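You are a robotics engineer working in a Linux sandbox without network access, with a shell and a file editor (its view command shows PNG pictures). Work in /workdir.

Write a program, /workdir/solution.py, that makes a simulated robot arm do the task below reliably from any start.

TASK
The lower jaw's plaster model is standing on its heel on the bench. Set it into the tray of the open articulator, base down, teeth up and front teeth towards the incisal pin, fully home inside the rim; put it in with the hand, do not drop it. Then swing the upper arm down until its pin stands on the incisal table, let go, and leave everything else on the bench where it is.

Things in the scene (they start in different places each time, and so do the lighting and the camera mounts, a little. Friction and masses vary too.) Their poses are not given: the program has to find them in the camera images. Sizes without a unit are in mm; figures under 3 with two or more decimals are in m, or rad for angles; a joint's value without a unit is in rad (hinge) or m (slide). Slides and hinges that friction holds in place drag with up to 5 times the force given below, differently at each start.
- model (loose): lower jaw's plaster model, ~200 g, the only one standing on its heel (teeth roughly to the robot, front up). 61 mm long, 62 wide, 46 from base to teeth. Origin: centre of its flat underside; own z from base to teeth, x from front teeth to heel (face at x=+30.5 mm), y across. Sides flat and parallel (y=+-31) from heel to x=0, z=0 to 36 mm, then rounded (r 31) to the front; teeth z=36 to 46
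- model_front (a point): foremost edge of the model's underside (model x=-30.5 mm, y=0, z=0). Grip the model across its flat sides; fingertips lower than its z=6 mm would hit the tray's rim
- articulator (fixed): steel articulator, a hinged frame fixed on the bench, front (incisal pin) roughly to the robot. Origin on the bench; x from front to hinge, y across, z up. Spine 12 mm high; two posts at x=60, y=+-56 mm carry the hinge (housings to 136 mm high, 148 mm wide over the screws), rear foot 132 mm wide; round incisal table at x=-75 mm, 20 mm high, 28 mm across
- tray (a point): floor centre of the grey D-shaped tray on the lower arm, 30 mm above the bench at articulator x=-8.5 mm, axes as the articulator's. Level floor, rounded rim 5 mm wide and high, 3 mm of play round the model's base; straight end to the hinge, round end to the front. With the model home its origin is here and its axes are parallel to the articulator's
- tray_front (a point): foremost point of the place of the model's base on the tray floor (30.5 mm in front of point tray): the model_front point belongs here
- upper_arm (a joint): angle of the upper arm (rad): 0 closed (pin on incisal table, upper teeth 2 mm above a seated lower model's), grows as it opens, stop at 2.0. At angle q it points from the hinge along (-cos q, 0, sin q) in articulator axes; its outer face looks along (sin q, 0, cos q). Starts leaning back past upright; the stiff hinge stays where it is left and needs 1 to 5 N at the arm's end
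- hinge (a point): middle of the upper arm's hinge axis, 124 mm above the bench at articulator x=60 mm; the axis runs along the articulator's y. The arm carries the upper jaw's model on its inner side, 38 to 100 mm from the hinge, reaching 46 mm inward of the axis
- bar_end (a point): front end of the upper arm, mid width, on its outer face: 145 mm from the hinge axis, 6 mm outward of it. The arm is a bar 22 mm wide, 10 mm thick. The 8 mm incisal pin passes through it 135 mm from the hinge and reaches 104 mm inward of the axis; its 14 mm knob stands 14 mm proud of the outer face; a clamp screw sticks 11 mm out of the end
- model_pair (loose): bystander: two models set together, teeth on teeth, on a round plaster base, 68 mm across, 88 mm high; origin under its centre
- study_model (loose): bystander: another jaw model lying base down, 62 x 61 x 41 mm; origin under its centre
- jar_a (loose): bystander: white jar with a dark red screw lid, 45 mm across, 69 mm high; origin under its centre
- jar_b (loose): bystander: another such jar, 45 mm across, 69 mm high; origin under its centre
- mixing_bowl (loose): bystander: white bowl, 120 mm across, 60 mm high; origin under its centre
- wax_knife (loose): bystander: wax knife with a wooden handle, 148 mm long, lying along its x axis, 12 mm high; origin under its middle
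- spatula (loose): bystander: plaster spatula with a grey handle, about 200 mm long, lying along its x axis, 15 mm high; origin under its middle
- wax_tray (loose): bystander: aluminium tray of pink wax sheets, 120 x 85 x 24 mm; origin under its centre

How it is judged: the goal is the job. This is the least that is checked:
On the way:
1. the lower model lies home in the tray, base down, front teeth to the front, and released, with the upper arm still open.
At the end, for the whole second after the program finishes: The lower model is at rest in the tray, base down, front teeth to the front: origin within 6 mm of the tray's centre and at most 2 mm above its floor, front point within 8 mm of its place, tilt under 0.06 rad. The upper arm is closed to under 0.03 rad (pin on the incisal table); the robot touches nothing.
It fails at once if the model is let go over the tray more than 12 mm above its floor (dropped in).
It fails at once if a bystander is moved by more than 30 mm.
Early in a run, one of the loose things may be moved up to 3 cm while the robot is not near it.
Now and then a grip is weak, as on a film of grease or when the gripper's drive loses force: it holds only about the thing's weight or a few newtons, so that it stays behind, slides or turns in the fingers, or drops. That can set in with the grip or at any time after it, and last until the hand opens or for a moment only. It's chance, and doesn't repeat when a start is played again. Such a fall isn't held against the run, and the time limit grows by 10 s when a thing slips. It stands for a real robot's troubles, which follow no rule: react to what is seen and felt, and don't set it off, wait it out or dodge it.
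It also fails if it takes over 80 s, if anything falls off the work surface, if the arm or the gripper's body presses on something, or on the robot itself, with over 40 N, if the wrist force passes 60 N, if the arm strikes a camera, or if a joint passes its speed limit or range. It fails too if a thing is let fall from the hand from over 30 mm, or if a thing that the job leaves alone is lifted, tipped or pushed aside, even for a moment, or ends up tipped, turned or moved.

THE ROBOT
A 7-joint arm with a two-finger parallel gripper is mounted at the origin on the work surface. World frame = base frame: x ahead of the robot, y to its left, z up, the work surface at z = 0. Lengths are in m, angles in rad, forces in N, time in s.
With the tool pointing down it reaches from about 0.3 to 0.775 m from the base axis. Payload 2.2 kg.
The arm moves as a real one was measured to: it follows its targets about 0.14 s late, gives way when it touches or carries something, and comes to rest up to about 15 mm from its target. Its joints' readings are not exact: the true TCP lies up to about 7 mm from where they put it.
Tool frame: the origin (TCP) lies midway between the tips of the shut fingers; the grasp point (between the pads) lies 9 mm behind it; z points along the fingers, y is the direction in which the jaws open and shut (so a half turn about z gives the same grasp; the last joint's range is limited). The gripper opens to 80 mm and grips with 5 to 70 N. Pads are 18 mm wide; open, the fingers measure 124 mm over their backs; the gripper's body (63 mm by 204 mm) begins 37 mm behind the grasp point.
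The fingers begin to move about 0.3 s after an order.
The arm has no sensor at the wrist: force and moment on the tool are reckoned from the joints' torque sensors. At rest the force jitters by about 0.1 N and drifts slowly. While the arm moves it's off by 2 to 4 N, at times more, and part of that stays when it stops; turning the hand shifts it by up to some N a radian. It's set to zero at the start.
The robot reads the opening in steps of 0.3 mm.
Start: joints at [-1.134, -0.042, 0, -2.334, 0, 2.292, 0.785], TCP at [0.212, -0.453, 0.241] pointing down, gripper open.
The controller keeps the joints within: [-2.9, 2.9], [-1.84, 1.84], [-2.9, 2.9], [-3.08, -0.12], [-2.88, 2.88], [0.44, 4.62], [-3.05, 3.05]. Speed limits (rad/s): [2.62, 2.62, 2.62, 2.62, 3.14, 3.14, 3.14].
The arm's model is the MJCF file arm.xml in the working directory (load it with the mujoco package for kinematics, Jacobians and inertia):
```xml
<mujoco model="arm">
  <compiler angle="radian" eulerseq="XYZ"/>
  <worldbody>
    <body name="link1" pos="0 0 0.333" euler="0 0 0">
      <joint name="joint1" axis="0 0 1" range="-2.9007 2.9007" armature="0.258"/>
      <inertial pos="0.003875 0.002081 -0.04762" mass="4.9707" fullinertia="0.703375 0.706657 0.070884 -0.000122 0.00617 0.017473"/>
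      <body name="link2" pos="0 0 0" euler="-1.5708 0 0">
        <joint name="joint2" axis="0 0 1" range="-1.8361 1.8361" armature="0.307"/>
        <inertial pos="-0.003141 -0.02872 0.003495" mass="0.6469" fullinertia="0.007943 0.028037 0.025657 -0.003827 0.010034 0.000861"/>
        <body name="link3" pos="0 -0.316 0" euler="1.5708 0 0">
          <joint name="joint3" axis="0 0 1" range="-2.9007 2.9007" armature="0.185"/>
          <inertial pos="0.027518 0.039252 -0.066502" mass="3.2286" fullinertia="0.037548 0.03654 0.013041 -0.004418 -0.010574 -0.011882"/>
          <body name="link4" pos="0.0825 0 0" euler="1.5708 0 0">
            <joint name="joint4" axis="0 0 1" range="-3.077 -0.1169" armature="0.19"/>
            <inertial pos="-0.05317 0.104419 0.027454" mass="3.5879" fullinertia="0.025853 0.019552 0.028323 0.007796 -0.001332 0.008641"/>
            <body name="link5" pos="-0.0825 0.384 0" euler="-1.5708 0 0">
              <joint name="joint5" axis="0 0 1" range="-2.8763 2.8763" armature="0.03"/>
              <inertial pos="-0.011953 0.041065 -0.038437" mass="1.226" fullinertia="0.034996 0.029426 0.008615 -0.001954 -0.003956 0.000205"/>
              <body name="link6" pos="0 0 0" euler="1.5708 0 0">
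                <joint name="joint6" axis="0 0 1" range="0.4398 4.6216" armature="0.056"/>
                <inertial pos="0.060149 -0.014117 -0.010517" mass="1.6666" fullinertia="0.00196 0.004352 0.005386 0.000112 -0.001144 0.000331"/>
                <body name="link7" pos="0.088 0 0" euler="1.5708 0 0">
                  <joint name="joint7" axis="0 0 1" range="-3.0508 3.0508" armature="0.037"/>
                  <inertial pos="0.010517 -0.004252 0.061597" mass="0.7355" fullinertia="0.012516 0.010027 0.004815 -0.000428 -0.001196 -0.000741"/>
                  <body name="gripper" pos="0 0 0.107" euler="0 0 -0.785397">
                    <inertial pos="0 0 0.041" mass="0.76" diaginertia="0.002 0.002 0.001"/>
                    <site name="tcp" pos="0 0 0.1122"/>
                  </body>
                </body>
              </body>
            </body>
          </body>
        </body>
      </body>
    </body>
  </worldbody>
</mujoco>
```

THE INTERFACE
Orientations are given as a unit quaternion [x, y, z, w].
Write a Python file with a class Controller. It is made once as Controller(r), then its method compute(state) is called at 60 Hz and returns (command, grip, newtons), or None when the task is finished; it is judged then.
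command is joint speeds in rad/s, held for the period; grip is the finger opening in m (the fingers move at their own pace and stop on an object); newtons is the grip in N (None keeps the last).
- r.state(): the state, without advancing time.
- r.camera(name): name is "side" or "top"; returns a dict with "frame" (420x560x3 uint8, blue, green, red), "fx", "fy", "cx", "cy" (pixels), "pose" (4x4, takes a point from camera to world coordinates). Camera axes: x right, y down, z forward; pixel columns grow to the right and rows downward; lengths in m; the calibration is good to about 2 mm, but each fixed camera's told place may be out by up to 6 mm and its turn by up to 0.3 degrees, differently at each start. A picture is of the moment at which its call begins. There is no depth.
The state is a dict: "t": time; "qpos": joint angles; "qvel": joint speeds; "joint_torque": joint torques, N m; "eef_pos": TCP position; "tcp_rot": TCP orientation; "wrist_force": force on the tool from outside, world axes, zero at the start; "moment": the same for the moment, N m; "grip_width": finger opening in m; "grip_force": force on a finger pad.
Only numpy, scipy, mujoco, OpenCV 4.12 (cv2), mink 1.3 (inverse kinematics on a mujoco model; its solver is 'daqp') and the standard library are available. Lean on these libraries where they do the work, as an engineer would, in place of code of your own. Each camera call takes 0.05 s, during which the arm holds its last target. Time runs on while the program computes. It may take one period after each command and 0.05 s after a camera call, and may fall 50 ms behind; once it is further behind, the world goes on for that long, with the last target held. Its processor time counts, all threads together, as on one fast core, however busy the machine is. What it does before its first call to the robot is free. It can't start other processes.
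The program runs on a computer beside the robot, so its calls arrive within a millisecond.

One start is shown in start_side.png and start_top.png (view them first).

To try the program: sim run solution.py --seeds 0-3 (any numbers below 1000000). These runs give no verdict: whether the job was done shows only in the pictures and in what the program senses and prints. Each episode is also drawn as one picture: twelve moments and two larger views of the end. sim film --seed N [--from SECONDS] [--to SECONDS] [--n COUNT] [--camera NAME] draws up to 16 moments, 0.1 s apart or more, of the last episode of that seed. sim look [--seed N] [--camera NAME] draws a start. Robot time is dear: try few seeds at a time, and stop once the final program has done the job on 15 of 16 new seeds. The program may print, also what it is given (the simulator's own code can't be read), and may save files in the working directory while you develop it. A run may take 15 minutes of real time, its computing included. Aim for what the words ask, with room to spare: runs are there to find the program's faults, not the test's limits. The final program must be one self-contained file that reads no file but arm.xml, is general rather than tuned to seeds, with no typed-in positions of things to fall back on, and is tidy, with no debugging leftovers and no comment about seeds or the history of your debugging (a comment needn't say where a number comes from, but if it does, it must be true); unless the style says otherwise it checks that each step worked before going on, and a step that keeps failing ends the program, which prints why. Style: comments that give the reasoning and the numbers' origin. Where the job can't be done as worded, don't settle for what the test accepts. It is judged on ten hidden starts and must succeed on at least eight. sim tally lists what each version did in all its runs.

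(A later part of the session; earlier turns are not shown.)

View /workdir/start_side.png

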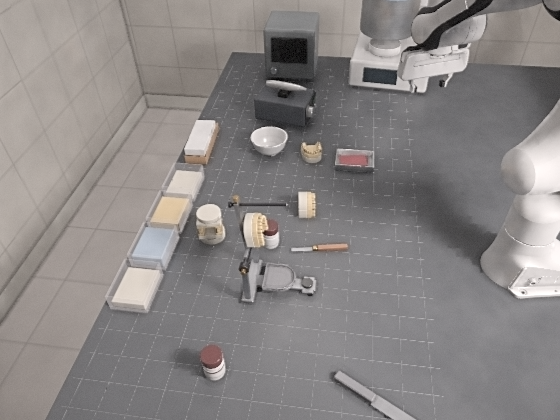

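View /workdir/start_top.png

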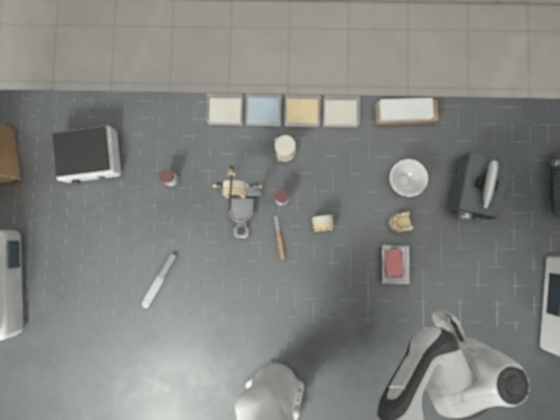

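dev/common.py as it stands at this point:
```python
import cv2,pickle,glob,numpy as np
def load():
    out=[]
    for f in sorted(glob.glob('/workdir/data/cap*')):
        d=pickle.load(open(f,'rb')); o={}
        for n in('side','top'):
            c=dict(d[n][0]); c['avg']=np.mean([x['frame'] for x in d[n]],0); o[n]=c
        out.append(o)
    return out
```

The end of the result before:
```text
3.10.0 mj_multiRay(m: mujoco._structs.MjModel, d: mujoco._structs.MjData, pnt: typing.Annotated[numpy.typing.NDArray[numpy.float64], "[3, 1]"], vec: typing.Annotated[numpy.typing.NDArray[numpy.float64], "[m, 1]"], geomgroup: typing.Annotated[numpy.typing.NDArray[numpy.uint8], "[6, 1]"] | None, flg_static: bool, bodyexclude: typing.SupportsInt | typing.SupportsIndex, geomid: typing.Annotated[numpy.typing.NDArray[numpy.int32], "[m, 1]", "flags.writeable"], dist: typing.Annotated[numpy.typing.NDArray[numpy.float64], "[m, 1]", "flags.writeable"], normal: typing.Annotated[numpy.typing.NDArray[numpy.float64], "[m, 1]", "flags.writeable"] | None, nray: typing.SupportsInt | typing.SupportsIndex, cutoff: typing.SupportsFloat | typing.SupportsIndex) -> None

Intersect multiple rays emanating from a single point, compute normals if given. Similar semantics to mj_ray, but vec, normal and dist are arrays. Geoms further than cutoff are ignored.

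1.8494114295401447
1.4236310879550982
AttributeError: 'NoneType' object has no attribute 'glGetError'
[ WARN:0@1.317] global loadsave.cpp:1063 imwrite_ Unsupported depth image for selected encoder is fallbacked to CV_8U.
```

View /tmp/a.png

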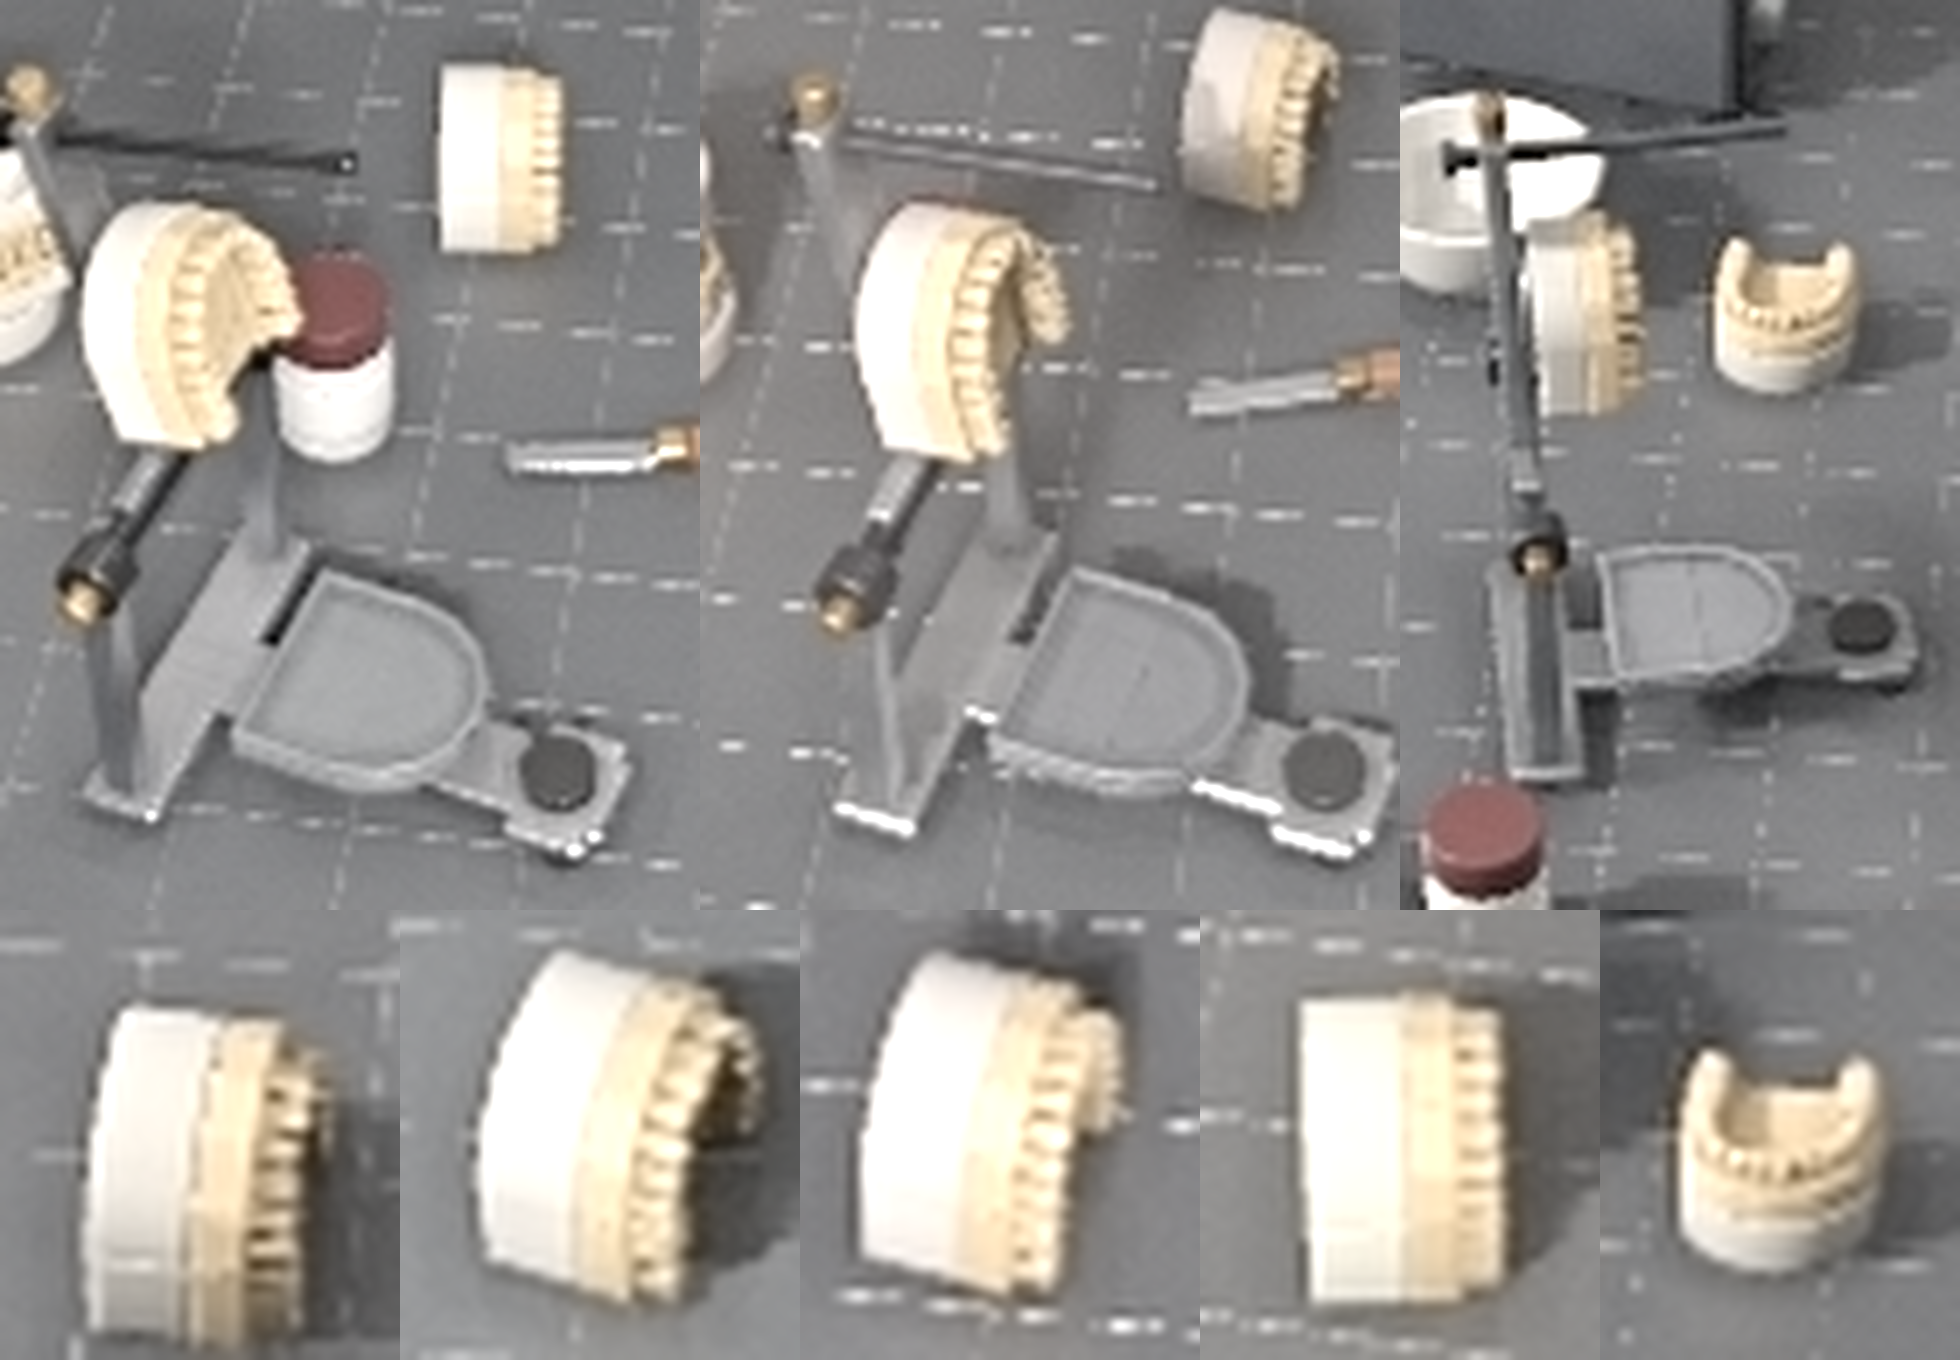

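```bash
cd /workdir; cat > dev/p1_vision.py <<'E'
import cv2
import mink
import mujoco
import numpy as np
from scipy.spatial.transform import Rotation

cv2.setNumThreads(1)
MM = 1e-3
X, Y, Z = np.eye(3)


def pose(p=(0, 0, 0), rotvec=(0, 0, 0)):
    T = np.eye(4)
    T[:3, :3] = Rotation.from_rotvec(np.array(rotvec, float)).as_matrix()
    T[:3, 3] = p
    return T


def apply(T, points):
    return np.asarray(points) @ T[:3, :3].T + T[:3, 3]


def shifted(T, by):
    return pose(by) @ T


def turn_between(A, B):
    """Rotation vector, in world axes, that turns pose A into pose B."""
    return Rotation.from_matrix(B[:3, :3] @ A[:3, :3].T).as_rotvec()


def nudged(T, step):
    """T moved by step[:3] and turned by step[3:] about its own origin, in world axes."""
    out = pose(T[:3, 3] + step[:3], step[3:6])
    out[:3, :3] = out[:3, :3] @ T[:3, :3]
    return out


inv, norm = np.linalg.inv, np.linalg.norm

# ---------------------------------------------------------------- shapes
# Sizes in mm are the task's where it gives them; the others, and the colours (blue, green,
# red), were read off camera pictures. The colours only serve the coarse search: the fine fit
# takes each material's colour from the picture at hand.
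COLOURS = dict(plaster=(205, 212, 215), gum=(145, 190, 215), teeth=(150, 190, 212),
               steel=(125, 125, 125), post=(95, 95, 95), floor=(135, 135, 135),
               rim=(145, 145, 145), dark=(55, 55, 55), brass=(85, 130, 165), hand=(0, 0, 0))
BENCH_COLOUR = (100, 100, 100)
MATERIALS = list(COLOURS)
HAND = MATERIALS.index("hand")


def box(material, x, y, z):
    lo, hi = np.array([x, y, z], float).T * MM
    return material, dict(type=mujoco.mjtGeom.mjGEOM_BOX, pos=(lo + hi) / 2, size=(hi - lo) / 2)


def rod(material, a, b, radius, kind=mujoco.mjtGeom.mjGEOM_CYLINDER):
    return material, dict(type=kind, fromto=np.r_[a, b] * MM, size=[radius * MM, 0, 0])


def d_slab(material, radius, heel, z, x0=0.0):
    """D-shaped slab: round towards -x, straight up to x0 + heel."""
    return [rod(material, (x0, 0, z[0]), (x0, 0, z[1]), radius),
            box(material, (x0, x0 + heel), (-radius, radius), z)]


def d_line(radius, heel, z, x0=0.0, count=8):
    """Points round a D, from one corner of its straight end to the other."""
    a = np.linspace(np.pi / 2, 3 * np.pi / 2, count + 1)
    xy = [(heel, radius), *zip(radius * np.cos(a), radius * np.sin(a)), (heel, -radius)]
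    return np.array([(x0 + x, y, z) for x, y in xy])


def tube(material, line, radius):
    return [rod(material, a, b, radius, mujoco.mjtGeom.mjGEOM_CAPSULE) for a, b in zip(line, line[1:])]


def jaw(z0):
    """A jaw model in its own axes, with the plaster starting at height z0."""
    return (d_slab("plaster", 30.8, 30.5, (z0, 23)) + d_slab("gum", 30.8, 30.5, (23, 30))
            + tube("gum", d_line(26, 25.5, 31.2), 4.8) + tube("teeth", d_line(24.5, 24, 41.5), 4.5)
            + tube("teeth", d_line(24.5, 24, 37.5), 4.5))


def frame_parts():
    rim = d_line(36.5, 36, 32.5, x0=-8.5, count=12)
    parts = [box("steel", (46, 76), (-66, 66), (4, 12)), box("steel", (-60, 46), (-15, 15), (4, 12)),
             box("steel", (-97, -57), (-22, 22), (4, 12)), rod("dark", (-75, 0, 12), (-75, 0, 20), 14),
             *d_slab("floor", 38.5, 38.5, (24, 30), x0=-8.5), *tube("rim", np.r_[rim, rim[:1]], 2.5),
             rod("dark", (60, -48, 124), (60, 48, 124), 5)]
    for s in (-1, 1):
        parts += [box("post", (53, 67), sorted((50 * s, 62 * s)), (12, 115)),
                  rod("dark", (60, 48 * s, 124), (60, 65 * s, 124), 12),
                  rod("brass", (60, 65 * s, 124), (60, 74 * s, 124), 6)]
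    return parts


def upper_parts():
    """The upper arm in the axes of its jaw model, whose base plane holds the hinge axis."""
    return jaw(4) + [box("post", (-76.5, 68.5), (-11, 11), (-6, 4)),
                     rod("post", (-66.5, 0, 4), (-66.5, 0, 104), 3.5),
                     rod("dark", (-66.5, 0, -20), (-66.5, 0, -6), 6),
                     rod("brass", (-87.5, 0, -1), (-79.5, 0, -1), 7)]


class Shape:
    """A rigid thing made of primitives, drawn with MuJoCo's ray caster."""

    def __init__(self, parts):
        spec = mujoco.MjSpec()
        for _, geom in parts:
            spec.worldbody.add_geom(**geom)
        self.m = spec.compile()
        self.d = mujoco.MjData(self.m)
        mujoco.mj_forward(self.m, self.d)
        self.material = np.array([MATERIALS.index(name) for name, _ in parts] + [-1])
        signs = np.array(np.meshgrid(*[(-1, 1)] * 3)).reshape(3, -1).T
        self.corners = np.array([(signs * aabb[3:]) @ R.reshape(3, 3).T + p for aabb, R, p
                                 in zip(self.m.geom_aabb, self.d.geom_xmat, self.d.geom_xpos)])

    def cast(self, T, eye, rays):
        """Material (-1 for a miss), distance and world normal along each ray."""
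        n, R = len(rays), T[:3, :3]
        geom, dist, normal = np.empty(n, np.int32), np.empty(n), np.empty(3 * n)
        mujoco.mj_multiRay(self.m, self.d, (eye - T[:3, 3]) @ R, (rays @ R).ravel(), None, True, -1,
                           geom, dist, normal, n, 10.0)
        return self.material[geom], np.where(geom < 0, np.inf, dist), normal.reshape(n, 3) @ R.T


MODEL, FRAME, UPPER = Shape(jaw(0)), Shape(frame_parts()), Shape(upper_parts())
TRAY = pose((-8.5 * MM, 0, 30 * MM))
HINGE = pose((60 * MM, 0, 124 * MM))


def upper_pose(frame, angle):
    return frame @ HINGE @ pose(rotvec=Y * angle) @ pose((-68.5 * MM, 0, 0), X * np.pi)


# The ways the model can lie on the bench, as its pose when not turned about the vertical.
RESTS = dict(heel=pose(Z * 30.5 * MM, Z * np.pi) @ pose(rotvec=Y * np.pi / 2), base=pose(),
             teeth=pose(Z * 46 * MM, X * np.pi), left=pose(Z * 31 * MM, -X * np.pi / 2),
             right=pose(Z * 31 * MM, X * np.pi / 2))
MODEL_MIDDLE = np.array([0, 0, 23 * MM])


# ---------------------------------------------------------------- vision
class View:
    """One picture, with the geometry of its camera."""

    def __init__(self, shots, blur, shift=np.zeros(3)):
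        shot = shots[0]
        self.image = np.mean([s["frame"] for s in shots], axis=0, dtype=np.float32)
        self.focal, self.centre = np.array([shot["fx"], shot["fy"]]), np.array([shot["cx"], shot["cy"]])
        self.T = shifted(np.array(shot["pose"]), shift)
        self.blur = blur

    def project(self, points):
        p = (points - self.T[:3, 3]) @ self.T[:3, :3]
        return p[..., :2] / p[..., 2:] * self.focal + self.centre

    def sample(self, image, points, origin=(0, 0)):
        uv = (self.project(points) - origin).astype(np.float32)
        return cv2.remap(image, uv[..., 0], uv[..., 1], cv2.INTER_LINEAR)

    def window(self, things, margin):
        uv = np.concatenate([self.project(apply(T, s.corners)).reshape(-1, 2) for s, T in things])
        size = np.array(self.image.shape[1::-1])
        lo = np.clip(uv.min(0) - margin, 0, size - 8).astype(int)
        return lo, np.clip(uv.max(0) + margin + 1, lo + 8, size).astype(int)

    def draw(self, things, lo, hi, fine):
        """Maps of owner, material, surface point and normal, with fine x fine rays a pixel."""
        w, h = (hi - lo) * fine
        uv = np.dstack(np.meshgrid(np.arange(w), np.arange(h)))
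        uv = (uv + 0.5) / fine - 0.5 + lo
        rays = np.dstack([(uv - self.centre) / self.focal, np.ones((h, w))]) @ self.T[:3, :3].T
        rays /= norm(rays, axis=2, keepdims=True)
        owner, material = np.full((2, h, w), -1)
        depth, normal = np.full((h, w), np.inf), np.zeros((h, w, 3), np.float32)
        for i, (shape, T) in enumerate(things):
            near = np.zeros((h, w), bool)  # rays that pass no part's bounding box are not cast
            corners = (self.project(apply(T, shape.corners)) - lo + 0.5) * fine
            for a, b in zip(corners.min(1).clip(0).astype(int), (corners.max(1) + 1).clip(0).astype(int)):
                near[a[1]:b[1], a[0]:b[0]] = True
            if near.any():
                m, d, n = shape.cast(T, self.T[:3, 3], rays[near])
                front = d < depth[near]
                near[near] = front
                owner[near], material[near], depth[near], normal[near] = i, m[front], d[front], n[front]
        return owner, material, self.T[:3, 3] + rays * np.minimum(depth, 9)[..., None], normal


def smooth(image, sigma):
    return cv2.GaussianBlur(image, (0, 0), sigma, borderType=cv2.BORDER_REPLICATE)


def grow(mask, pixels):
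    return cv2.dilate(mask.astype(np.uint8), np.ones((3, 3), np.uint8), iterations=pixels) > 0


def tones(image):
    """Brightness and yellowness. Yellow is rare on this bench, so it weighs more."""
    b, g, r = np.moveaxis(image, -1, 0)
    return np.dstack([(b + g + r) / 3, (r + g) - 2 * b])


def yellow_spots(views, height, count):
    """The places at this height that look most yellow from both cameras, within the arm's reach."""
    x, y = np.meshgrid(np.arange(0.2, 0.8, 0.005), np.arange(-0.6, 0.6, 0.005))
    points = np.dstack([x, y, np.full_like(x, height)])
    maps = []
    for view in views:
        b, g, r = np.moveaxis(view.image, -1, 0)
        yellow = np.clip((np.minimum(r, 2 * g - r + 10) - b) / (g + 20), 0, 0.2)
        maps.append(view.sample(smooth(yellow, 3), points))
    score, spots = smooth(np.sqrt(maps[0] * maps[1]), 1.5), []
    for _ in range(count):
        best = np.unravel_index(score.argmax(), score.shape)
        spots.append(points[best])
        score[norm(points - points[best], axis=2) < 0.05] = -1
    return spots


def search(views, things, reach):
    """Slide a drawing of the things over the bench: best correlation, and the shift that gives it."""
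    steps = np.arange(-reach, reach + 1e-6, 2 * MM)
    shifts = np.dstack([*np.meshgrid(steps, steps), np.zeros((len(steps),) * 2)])
    middle = apply(things[0][1], things[0][0].corners.mean((0, 1)))
    palette, total = np.array([*COLOURS.values(), BENCH_COLOUR], np.float32), 0
    for view in views:
        lo, hi = view.window(things, 2)
        owner, material, _, normal = view.draw(things, lo, hi, 1)
        drawing = palette[material] * np.where(owner < 0, 1, 0.85 + 0.15 * normal[..., 2])[..., None]
        pad = int(reach * view.focal[0] / norm(middle - view.T[:3, 3]) * 1.3) + 2
        patch = cv2.getRectSubPix(view.image, tuple(hi - lo + 2 * pad), tuple((lo + hi - 1) / 2))
        match = cv2.matchTemplate(tones(smooth(patch, 0.8)), tones(smooth(drawing.astype(np.float32), 1.2)),
                                  cv2.TM_CCOEFF_NORMED, mask=grow(owner >= 0, 3).astype(np.uint8))
        # The cameras disagree by a few mm, so each may take its best within a pixel.
        match = smooth(cv2.dilate(np.nan_to_num(match, posinf=0, neginf=0), None), 0.7)
        total = total + view.sample(match, middle + shifts, view.project(middle) - pad) / len(views)
    best = np.unravel_index(total.argmax(), total.shape)
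    return total[best], shifts[best]


def compare(view, scene, x, soften):
    """Normal equations for a step in x that brings the drawing of scene(x) closer to the picture.

    scene(x) gives the things sought and those that may hide them. Colours are regressed from the
    picture (per material, linear in the surface normal), so the lighting need not be known.
    Also returns the share of the picture's variation that the drawing explains.
    """
    sought, others = scene(x)
    fine, sigma = 2, np.hypot(view.blur, soften)
    lo, hi = view.window(sought, 7)
    owner, material, points, normal = view.draw(sought + others, lo, hi, fine)
    picture = smooth(view.image, soften) if soften else view.image
    picture = picture[lo[1]:hi[1], lo[0]:hi[0]]

    def pixels(a):
        return cv2.resize(smooth(a.astype(np.float32), sigma * fine), tuple(hi - lo), interpolation=cv2.INTER_AREA)

    mine = (owner >= 0) & (owner < len(sought))
    cover, hidden = pixels(mine), pixels(owner >= len(sought))
    used = grow(cover > 0.3, 2) & (hidden < 0.1)
    if (cover[used] > 0.5).sum() < 25:
        return np.zeros((len(x), len(x))), np.zeros(len(x)), 0.0
    # What lies behind the outline is continued from the pixels just outside it.
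    clear = ((cover < 0.03) & (hidden < 0.1)).astype(np.float32)[..., None]
    behind = sum(k * smooth(picture * clear, s) for k, s in ((1, 2), (0.01, 6)))
    behind /= sum(k * smooth(clear, s) for k, s in ((1, 2), (0.01, 6)))[..., None] + 1e-9
    shading = np.dstack([np.ones(mine.shape, np.float32), normal])
    present = np.unique(material[mine])
    basis = np.concatenate([pixels(shading * (mine & (material == m))[..., None])[used] for m in present], 1)
    wanted = (picture - behind * (1 - cover[..., None]))[used]
    weight, ridge = np.ones(len(basis)), np.diag(np.tile([1e-3, 0.3, 0.3, 0.3], len(present)))
    for _ in range(3):  # Cauchy weights: glints, shadows and unmodelled things count for little
        colours = np.linalg.solve(basis.T * weight @ basis + ridge, basis.T * weight @ wanted)
        residual = wanted - basis @ colours
        size = norm(residual, axis=1)
        scale = 2 * np.median(size) + 3
        weight = 1 / (1 + (size / scale) ** 2)
    drawing = cv2.resize(behind, mine.shape[::-1])
    for m, colour in zip(present, colours.reshape(-1, 4, 3)):
        here = mine & (material == m)
        drawing[here] = shading[here] @ colour
    dv, du = np.gradient(drawing, 1 / fine, axis=(0, 1))
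    # Each ray moves with the nearest drawn point, which also carries the outline along.
    _, nearest = cv2.distanceTransformWithLabels((~mine).astype(np.uint8), cv2.DIST_L2, 3,
                                                 labelType=cv2.DIST_LABEL_PIXEL)
    points, owner, columns = points[mine], owner[mine], []
    for step in np.eye(len(x)) * 1e-4:
        moved = points.copy()
        for i, ((_, before), (_, after)) in enumerate(zip(sought, scene(x + step)[0])):
            moved[owner == i] = apply(after @ inv(before), points[owner == i])
        flow = ((view.project(moved) - view.project(points)) / 1e-4).astype(np.float32)[nearest - 1]
        columns.append(-pixels(du * flow[..., :1] + dv * flow[..., 1:])[used].ravel())
    J = np.array(columns)
    # Neighbouring pixels and colour channels err together, hence the factor 10.
    Jw = J * np.repeat(weight, 3) / (10 * scale ** 2 / 12)
    explained = 1 - size.mean() / norm(picture[used] - picture[used].mean(0), axis=1).mean()
    return Jw @ J.T, Jw @ residual.ravel(), explained


def fit(views, scene, spread, schedule=(1.5, 1.5, 0.8, 0.8, 0, 0, 0)):
    """Gauss-Newton fit of scene(x) to the pictures, coarse to fine; x starts at 0 +- spread."""
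    x, prior = np.zeros(len(spread)), np.diag(np.array(spread) ** -2.0)
    for soften in schedule:
        H, g, explained = zip(*(compare(view, scene, x, soften) for view in views))
        x = x + 1.2 * np.linalg.solve(sum(H) + prior, sum(g) - prior @ x)
    return x, np.array(explained)


def on_bench(T, x):
    return nudged(T, np.array([x[0], x[1], 0, 0, 0, x[2]]))


def articulator(frame, angle):
    return [(FRAME, frame), (UPPER, upper_pose(frame, angle))]


def find_articulator(views):
    """Frame pose as each camera sees it, the upper arm's angle, and the match's score."""
    best = (-1,)
    angle = 1.8  # "leaning back past upright", short of the stop at 2.0
    jaw_at = apply(upper_pose(np.eye(4), angle), (-10 * MM, 0, 36 * MM))
    for spot in yellow_spots(views, jaw_at[2], 2):
        for yaw in np.arange(-0.6, 0.61, 0.12):
            frame = pose(spot, Z * yaw) @ pose(-jaw_at)
            score, shift = search(views, [(FRAME, frame)], 0.04)
            if score > best[0]:
                best = score, shifted(frame, shift)
    score, frame = best
    angle = max(np.arange(1.56, 2.01, 0.04),
                key=lambda q: search(views, [(UPPER, upper_pose(frame, q))], 2 * MM)[0])

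    def scene(x, camera):
        return articulator(on_bench(frame, [*x[2 + 2 * camera:4 + 2 * camera], x[0]]), angle + x[1]), []
    return frame, angle, score
E
cat > dev/t1.py <<'E'
import sys,time;sys.path.insert(0,'/workdir/dev')
from common import *
from p1_vision import *
np.set_printoptions(precision=4,suppress=True,linewidth=170)
def overlay(v,things,s=6,others=[]):
    lo,hi=v.window(things,6)
    o,m,p,n=v.draw(things+others,lo,hi,s)
    im=cv2.resize(v.image[lo[1]:hi[1],lo[0]:hi[0]],None,fx=s,fy=s,interpolation=cv2.INTER_CUBIC).clip(0,255).astype(np.uint8)
    e=(np.abs(np.diff(m,axis=0,append=-1))+np.abs(np.diff(m,axis=1,append=-1)))>0
    im[e]=(0,0,255); return im
def tile(ims,n):
    h=max(i.shape[0] for i in ims);w=max(i.shape[1] for i in ims)
    ims=[cv2.copyMakeBorder(i,0,h-i.shape[0],0,w-i.shape[1],0) for i in ims]
    while len(ims)%n: ims.append(ims[0]*0)
    return np.vstack([np.hstack(ims[i:i+n]) for i in range(0,len(ims),n)])
if __name__=='__main__':
  D=load();ims=[];res=[]
  for d in D:
    V=[View([dict(d[n],frame=d[n]['avg'])],b) for n,b in(('side',.5),('top',1.0))]
    t=time.time();F,a,sc=find_articulator(V);t1=time.time()
    out=[];rr=[]
    for v in V:
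        x,e=fit([v],lambda x:(articulator(on_bench(F,x),a+x[3]),[]),[.01,.01,.1,.1])
        G=on_bench(F,x);out+=[*G[:2,3],np.arctan2(G[1,0],G[0,0]),a+x[3],e[0]]
        ims.append(overlay(v,articulator(G,a+x[3]),5)); rr.append((G,a+x[3]))
    res.append(rr)
    print(f'{sc:.2f} {t1-t:.2f} {time.time()-t1:.2f}',np.array(out),np.array(out[:4])-out[5:9])
  pickle.dump(res,open('/tmp/res.pk','wb'))
  cv2.imwrite('/tmp/a.png',tile([ims[i] for i in(0,2,4,14,1,3,5,15)],4))
E
OMP_NUM_THREADS=1 python dev/t1.py
```

View /tmp/a.png

```text
0.40 0.95 1.38 [ 0.5601 -0.164   0.2235  1.6034  0.6308  0.5579 -0.1593  0.2268  1.6023  0.6345] [ 0.0021 -0.0048 -0.0033  0.001 ]
0.37 0.96 1.45 [ 0.5515 -0.1088 -0.5825  1.9503  0.4405  0.5486 -0.1027 -0.6329  1.9288  0.3127] [ 0.0028 -0.006   0.0504  0.0216]
0.43 0.89 0.86 [ 0.551  -0.1675  0.0771  1.6036  0.6583  0.549  -0.1713  0.104   1.6418  0.6125] [ 0.002   0.0038 -0.0269 -0.0383]
0.32 1.07 1.52 [ 0.531  -0.1259 -0.2666  1.5321  0.3755  0.5275 -0.1209 -0.2753  1.6121  0.572 ] [ 0.0035 -0.0049  0.0087 -0.08  ]
0.31 0.80 1.58 [ 0.7566 -0.0303 -0.0473  1.9424  0.4782  0.7668 -0.0255 -0.069   1.8281  0.5414] [-0.0103 -0.0048  0.0217  0.1143]
0.31 0.96 1.15 [ 0.5277 -0.1537 -0.1477  1.5845  0.3861  0.5239 -0.1456 -0.1529  1.6385  0.604 ] [ 0.0038 -0.0081  0.0051 -0.054 ]
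0.33 0.97 1.55 [0.5955 0.1446 0.1334 1.6019 0.4689 0.6054 0.1426 0.2662 1.5196 0.4409] [-0.0099  0.0019 -0.1328  0.0823]
0.36 0.92 1.61 [0.5825 0.1944 0.4716 1.6316 0.4986 0.5895 0.1939 0.4992 1.5848 0.4689] [-0.007   0.0005 -0.0276  0.0468]
0.43 0.88 1.70 [ 0.743  -0.0158 -0.6191  2.0559  0.4538  0.7537 -0.0196 -0.604   1.9477  0.7177] [-0.0107  0.0038 -0.015   0.1082]
0.28 1.00 1.72 [ 0.5432 -0.1002 -0.2724  2.0238  0.4839  0.5407 -0.1034 -0.2377  1.977   0.4508] [ 0.0025  0.0032 -0.0348  0.0468]
0.30 1.05 1.68 [0.5708 0.1614 0.4914 1.606  0.489  0.5707 0.1648 0.3507 1.5703 0.263 ] [ 0.0001 -0.0035  0.1407  0.0356]
0.30 0.91 1.57 [ 0.6076  0.1441 -0.1785  1.7866  0.7017  0.6031  0.1383 -0.1704  1.7944  0.7015] [ 0.0045  0.0058 -0.0081 -0.0079]
0.25 0.92 1.30 [ 0.6055 -0.1983  0.5854  1.5568  0.4346  0.6084 -0.196   0.5298  1.5882  0.4631] [-0.003  -0.0023  0.0556 -0.0314]
0.32 0.94 1.48 [ 0.5284 -0.1066 -0.3905  1.9456  0.4763  0.5187 -0.1043 -0.3525  1.95    0.4277] [ 0.0096 -0.0023 -0.038  -0.0045]
```

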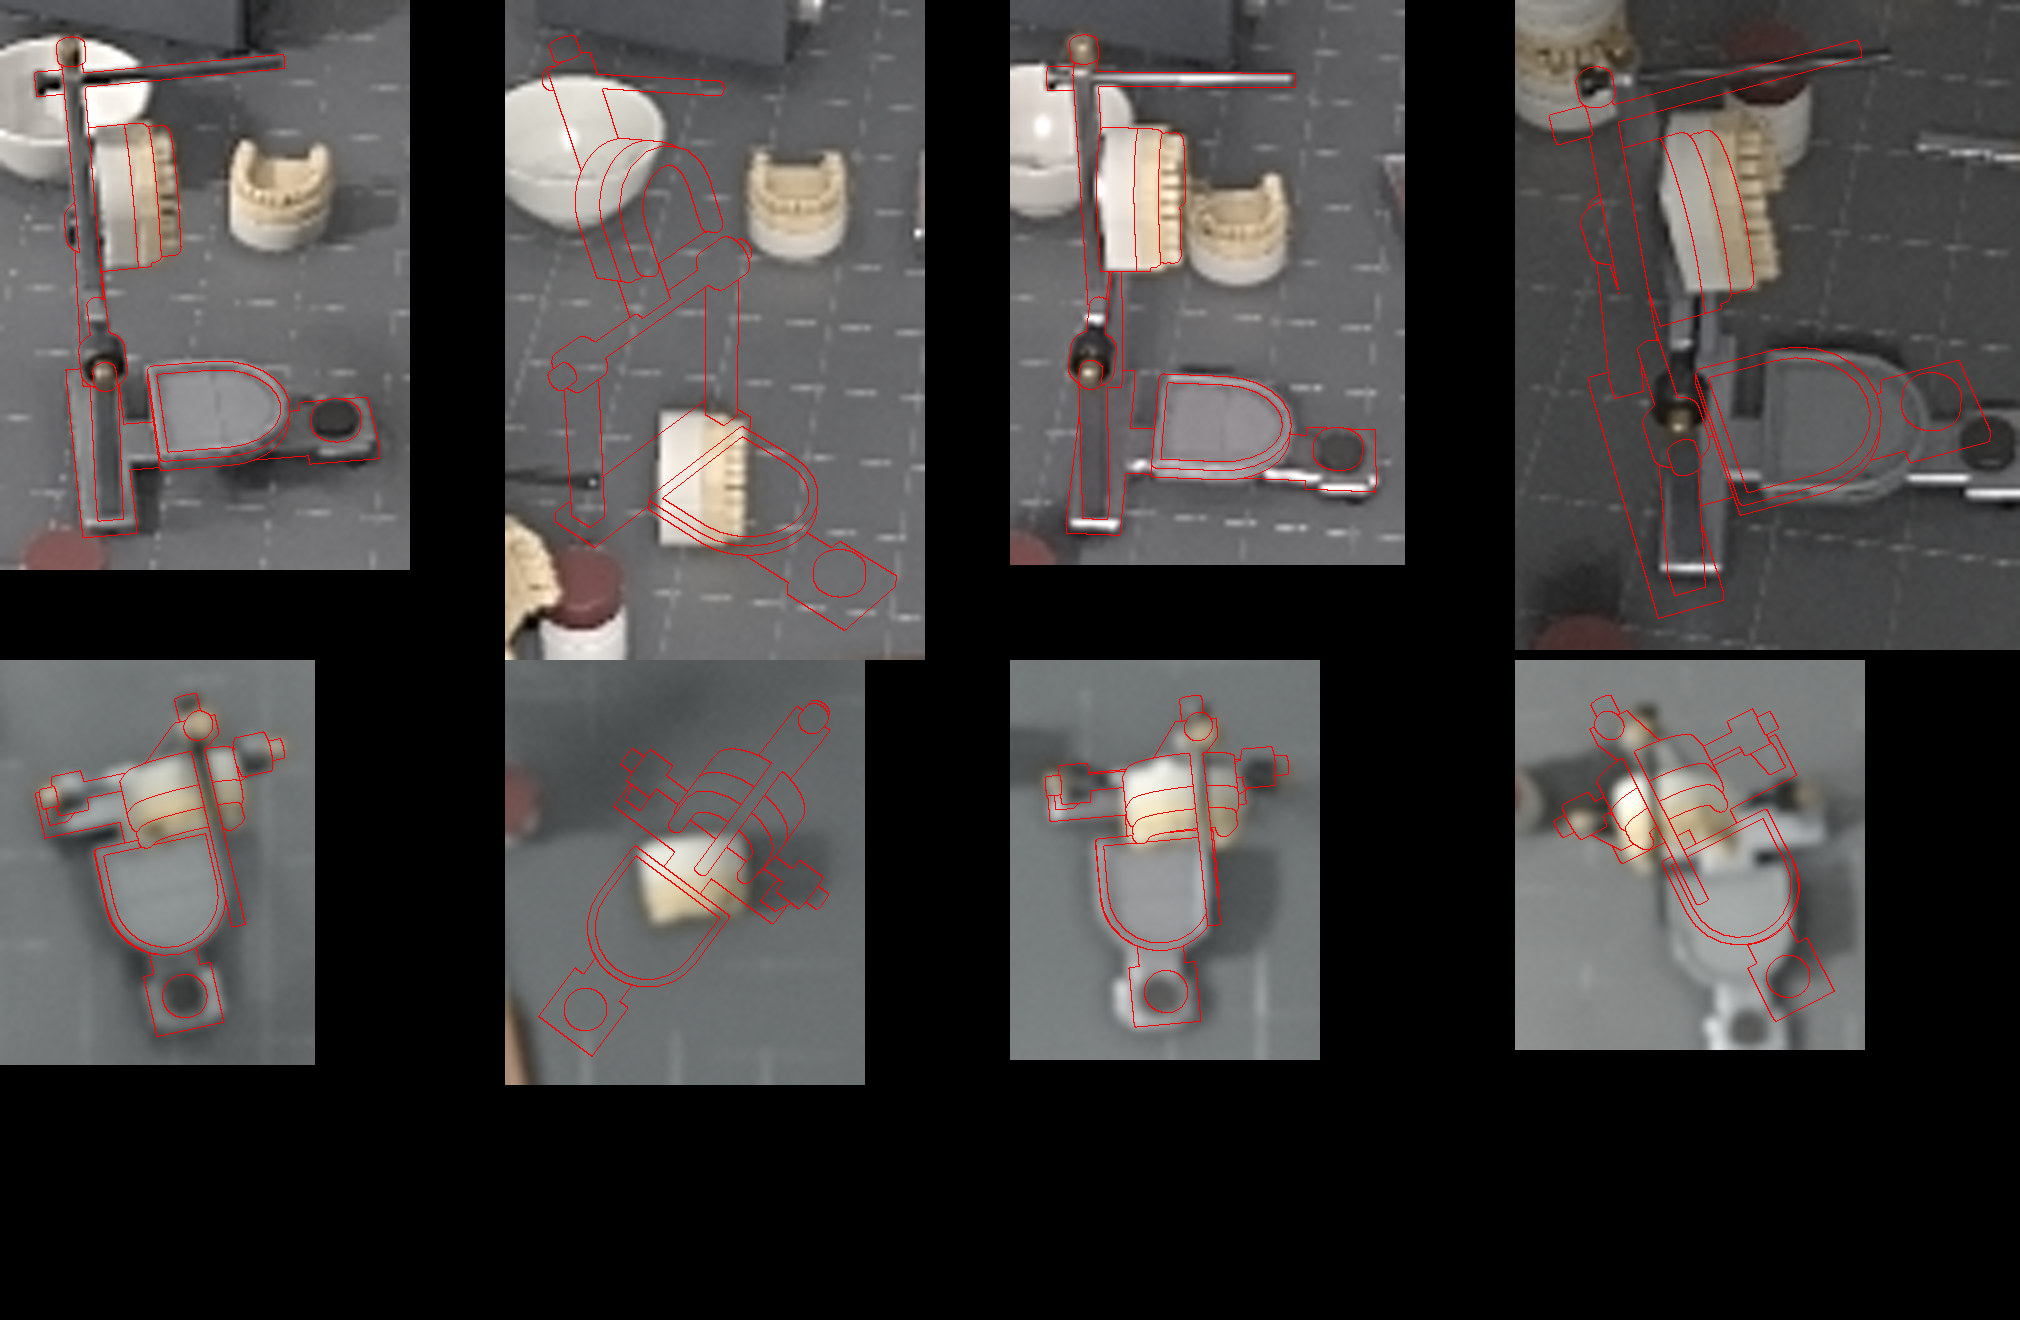

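```bash
cd /workdir; python - <<'E'
s=open('dev/p1_vision.py').read()
i=s.index('def find_articulator')
s=s[:i]+'''def find_articulator(views):
    """Rough pose of the frame, the upper arm's angle, and the match's score."""
    def attempt(jaw_place, yaw, angle, reach):
        frame = pose(jaw_place * (1, 1, 0), Z * yaw) @ pose(-upper_jaw(np.eye(4), angle) * (1, 1, 0))
        score, shift = search(views, articulator(frame, angle), reach)
        return score, shifted(frame, shift), yaw, angle

    # The upper jaw model is the only yellow thing this high up, and it pins the search down:
    # the frame is turned about it. The arm starts between upright and its stop at 2.0.
    spots = yellow_spots(views, upper_jaw(np.eye(4), 1.8)[2], 2)
    tries = [attempt(spot, yaw, 1.8, 0.025) for spot in spots for yaw in np.arange(-0.6, 0.61, 0.2)]
    for d_yaw, d_angle in ((0, 0.15), (0.1, 0), (0, 0.07), (0.05, 0)):
        _, frame, yaw, angle = max(tries, key=lambda t: t[0])
        tries += [attempt(upper_jaw(frame, angle), yaw + s * d_yaw, angle + s * d_angle, 0.01) for s in (-1, 1)]
    score, frame, _, angle = max(tries, key=lambda t: t[0])
    return frame, angle, score


def upper_jaw(frame, angle):
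    return apply(upper_pose(frame, angle), (-10 * MM, 0, 36 * MM))
'''
open('dev/p1_vision.py','w').write(s)
E
OMP_NUM_THREADS=1 python dev/t1.py
```

View /tmp/a.png

```text
0.68 0.99 1.55 [ 0.56   -0.1638  0.2223  1.604   0.6322  0.5579 -0.1592  0.2268  1.6025  0.6338] [ 0.0021 -0.0046 -0.0045  0.0015]
0.81 0.89 1.70 [ 0.5812  0.1469 -0.2354  1.7857  0.6756  0.5857  0.142  -0.2359  1.7843  0.6925] [-0.0045  0.0049  0.0005  0.0015]
0.76 0.72 1.12 [ 0.5495 -0.1671  0.0632  1.6063  0.666   0.5459 -0.1694  0.0466  1.6252  0.7089] [ 0.0037  0.0023  0.0166 -0.0189]
0.82 0.91 1.61 [ 0.562   0.1478 -0.2076  1.7197  0.6463  0.5614  0.1453 -0.1991  1.729   0.6634] [ 0.0006  0.0025 -0.0085 -0.0093]
0.76 0.85 1.29 [ 0.5443 -0.1662 -0.1252  1.815   0.5834  0.5413 -0.1687 -0.1052  1.8173  0.675 ] [ 0.003   0.0025 -0.0199 -0.0023]
0.79 0.87 1.85 [ 0.6031  0.1634 -0.2032  1.6986  0.6721  0.6033  0.1614 -0.2053  1.6946  0.6721] [-0.0002  0.002   0.0021  0.004 ]
0.68 0.86 1.39 [ 0.5681  0.1576 -0.1882  1.689   0.5439  0.5717  0.147  -0.0626  1.6397  0.5618] [-0.0036  0.0106 -0.1256  0.0493]
0.79 0.99 1.43 [0.5611 0.1908 0.1447 1.6723 0.6456 0.5619 0.1959 0.1503 1.6935 0.7116] [-0.0008 -0.005  -0.0055 -0.0212]
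0.81 0.76 1.32 [ 0.5625 -0.1288 -0.138   1.691   0.6727  0.56   -0.1318 -0.1303  1.6771  0.6971] [ 0.0025  0.0031 -0.0077  0.0139]
0.73 0.94 1.42 [ 0.589  -0.1099  0.1607  1.6828  0.6326  0.5942 -0.1224  0.1456  1.6854  0.7082] [-0.0052  0.0125  0.0151 -0.0026]
0.74 0.98 1.86 [ 0.5544  0.1587 -0.2387  1.7222  0.6328  0.5422  0.1605 -0.2262  1.7342  0.6458] [ 0.0122 -0.0019 -0.0126 -0.012 ]
0.82 0.99 1.93 [ 0.6077  0.1441 -0.1751  1.7922  0.7075  0.6032  0.1383 -0.1695  1.795   0.7003] [ 0.0044  0.0058 -0.0056 -0.0028]
0.74 0.74 1.39 [ 0.567  -0.18   -0.1705  1.7863  0.5746  0.5639 -0.1761 -0.1602  1.7692  0.6812] [ 0.0032 -0.0039 -0.0103  0.0171]
0.73 0.76 1.09 [ 0.541  -0.1237 -0.1305  1.826   0.5832  0.5503 -0.1194 -0.1176  1.7904  0.7005] [-0.0093 -0.0043 -0.0129  0.0357]
```

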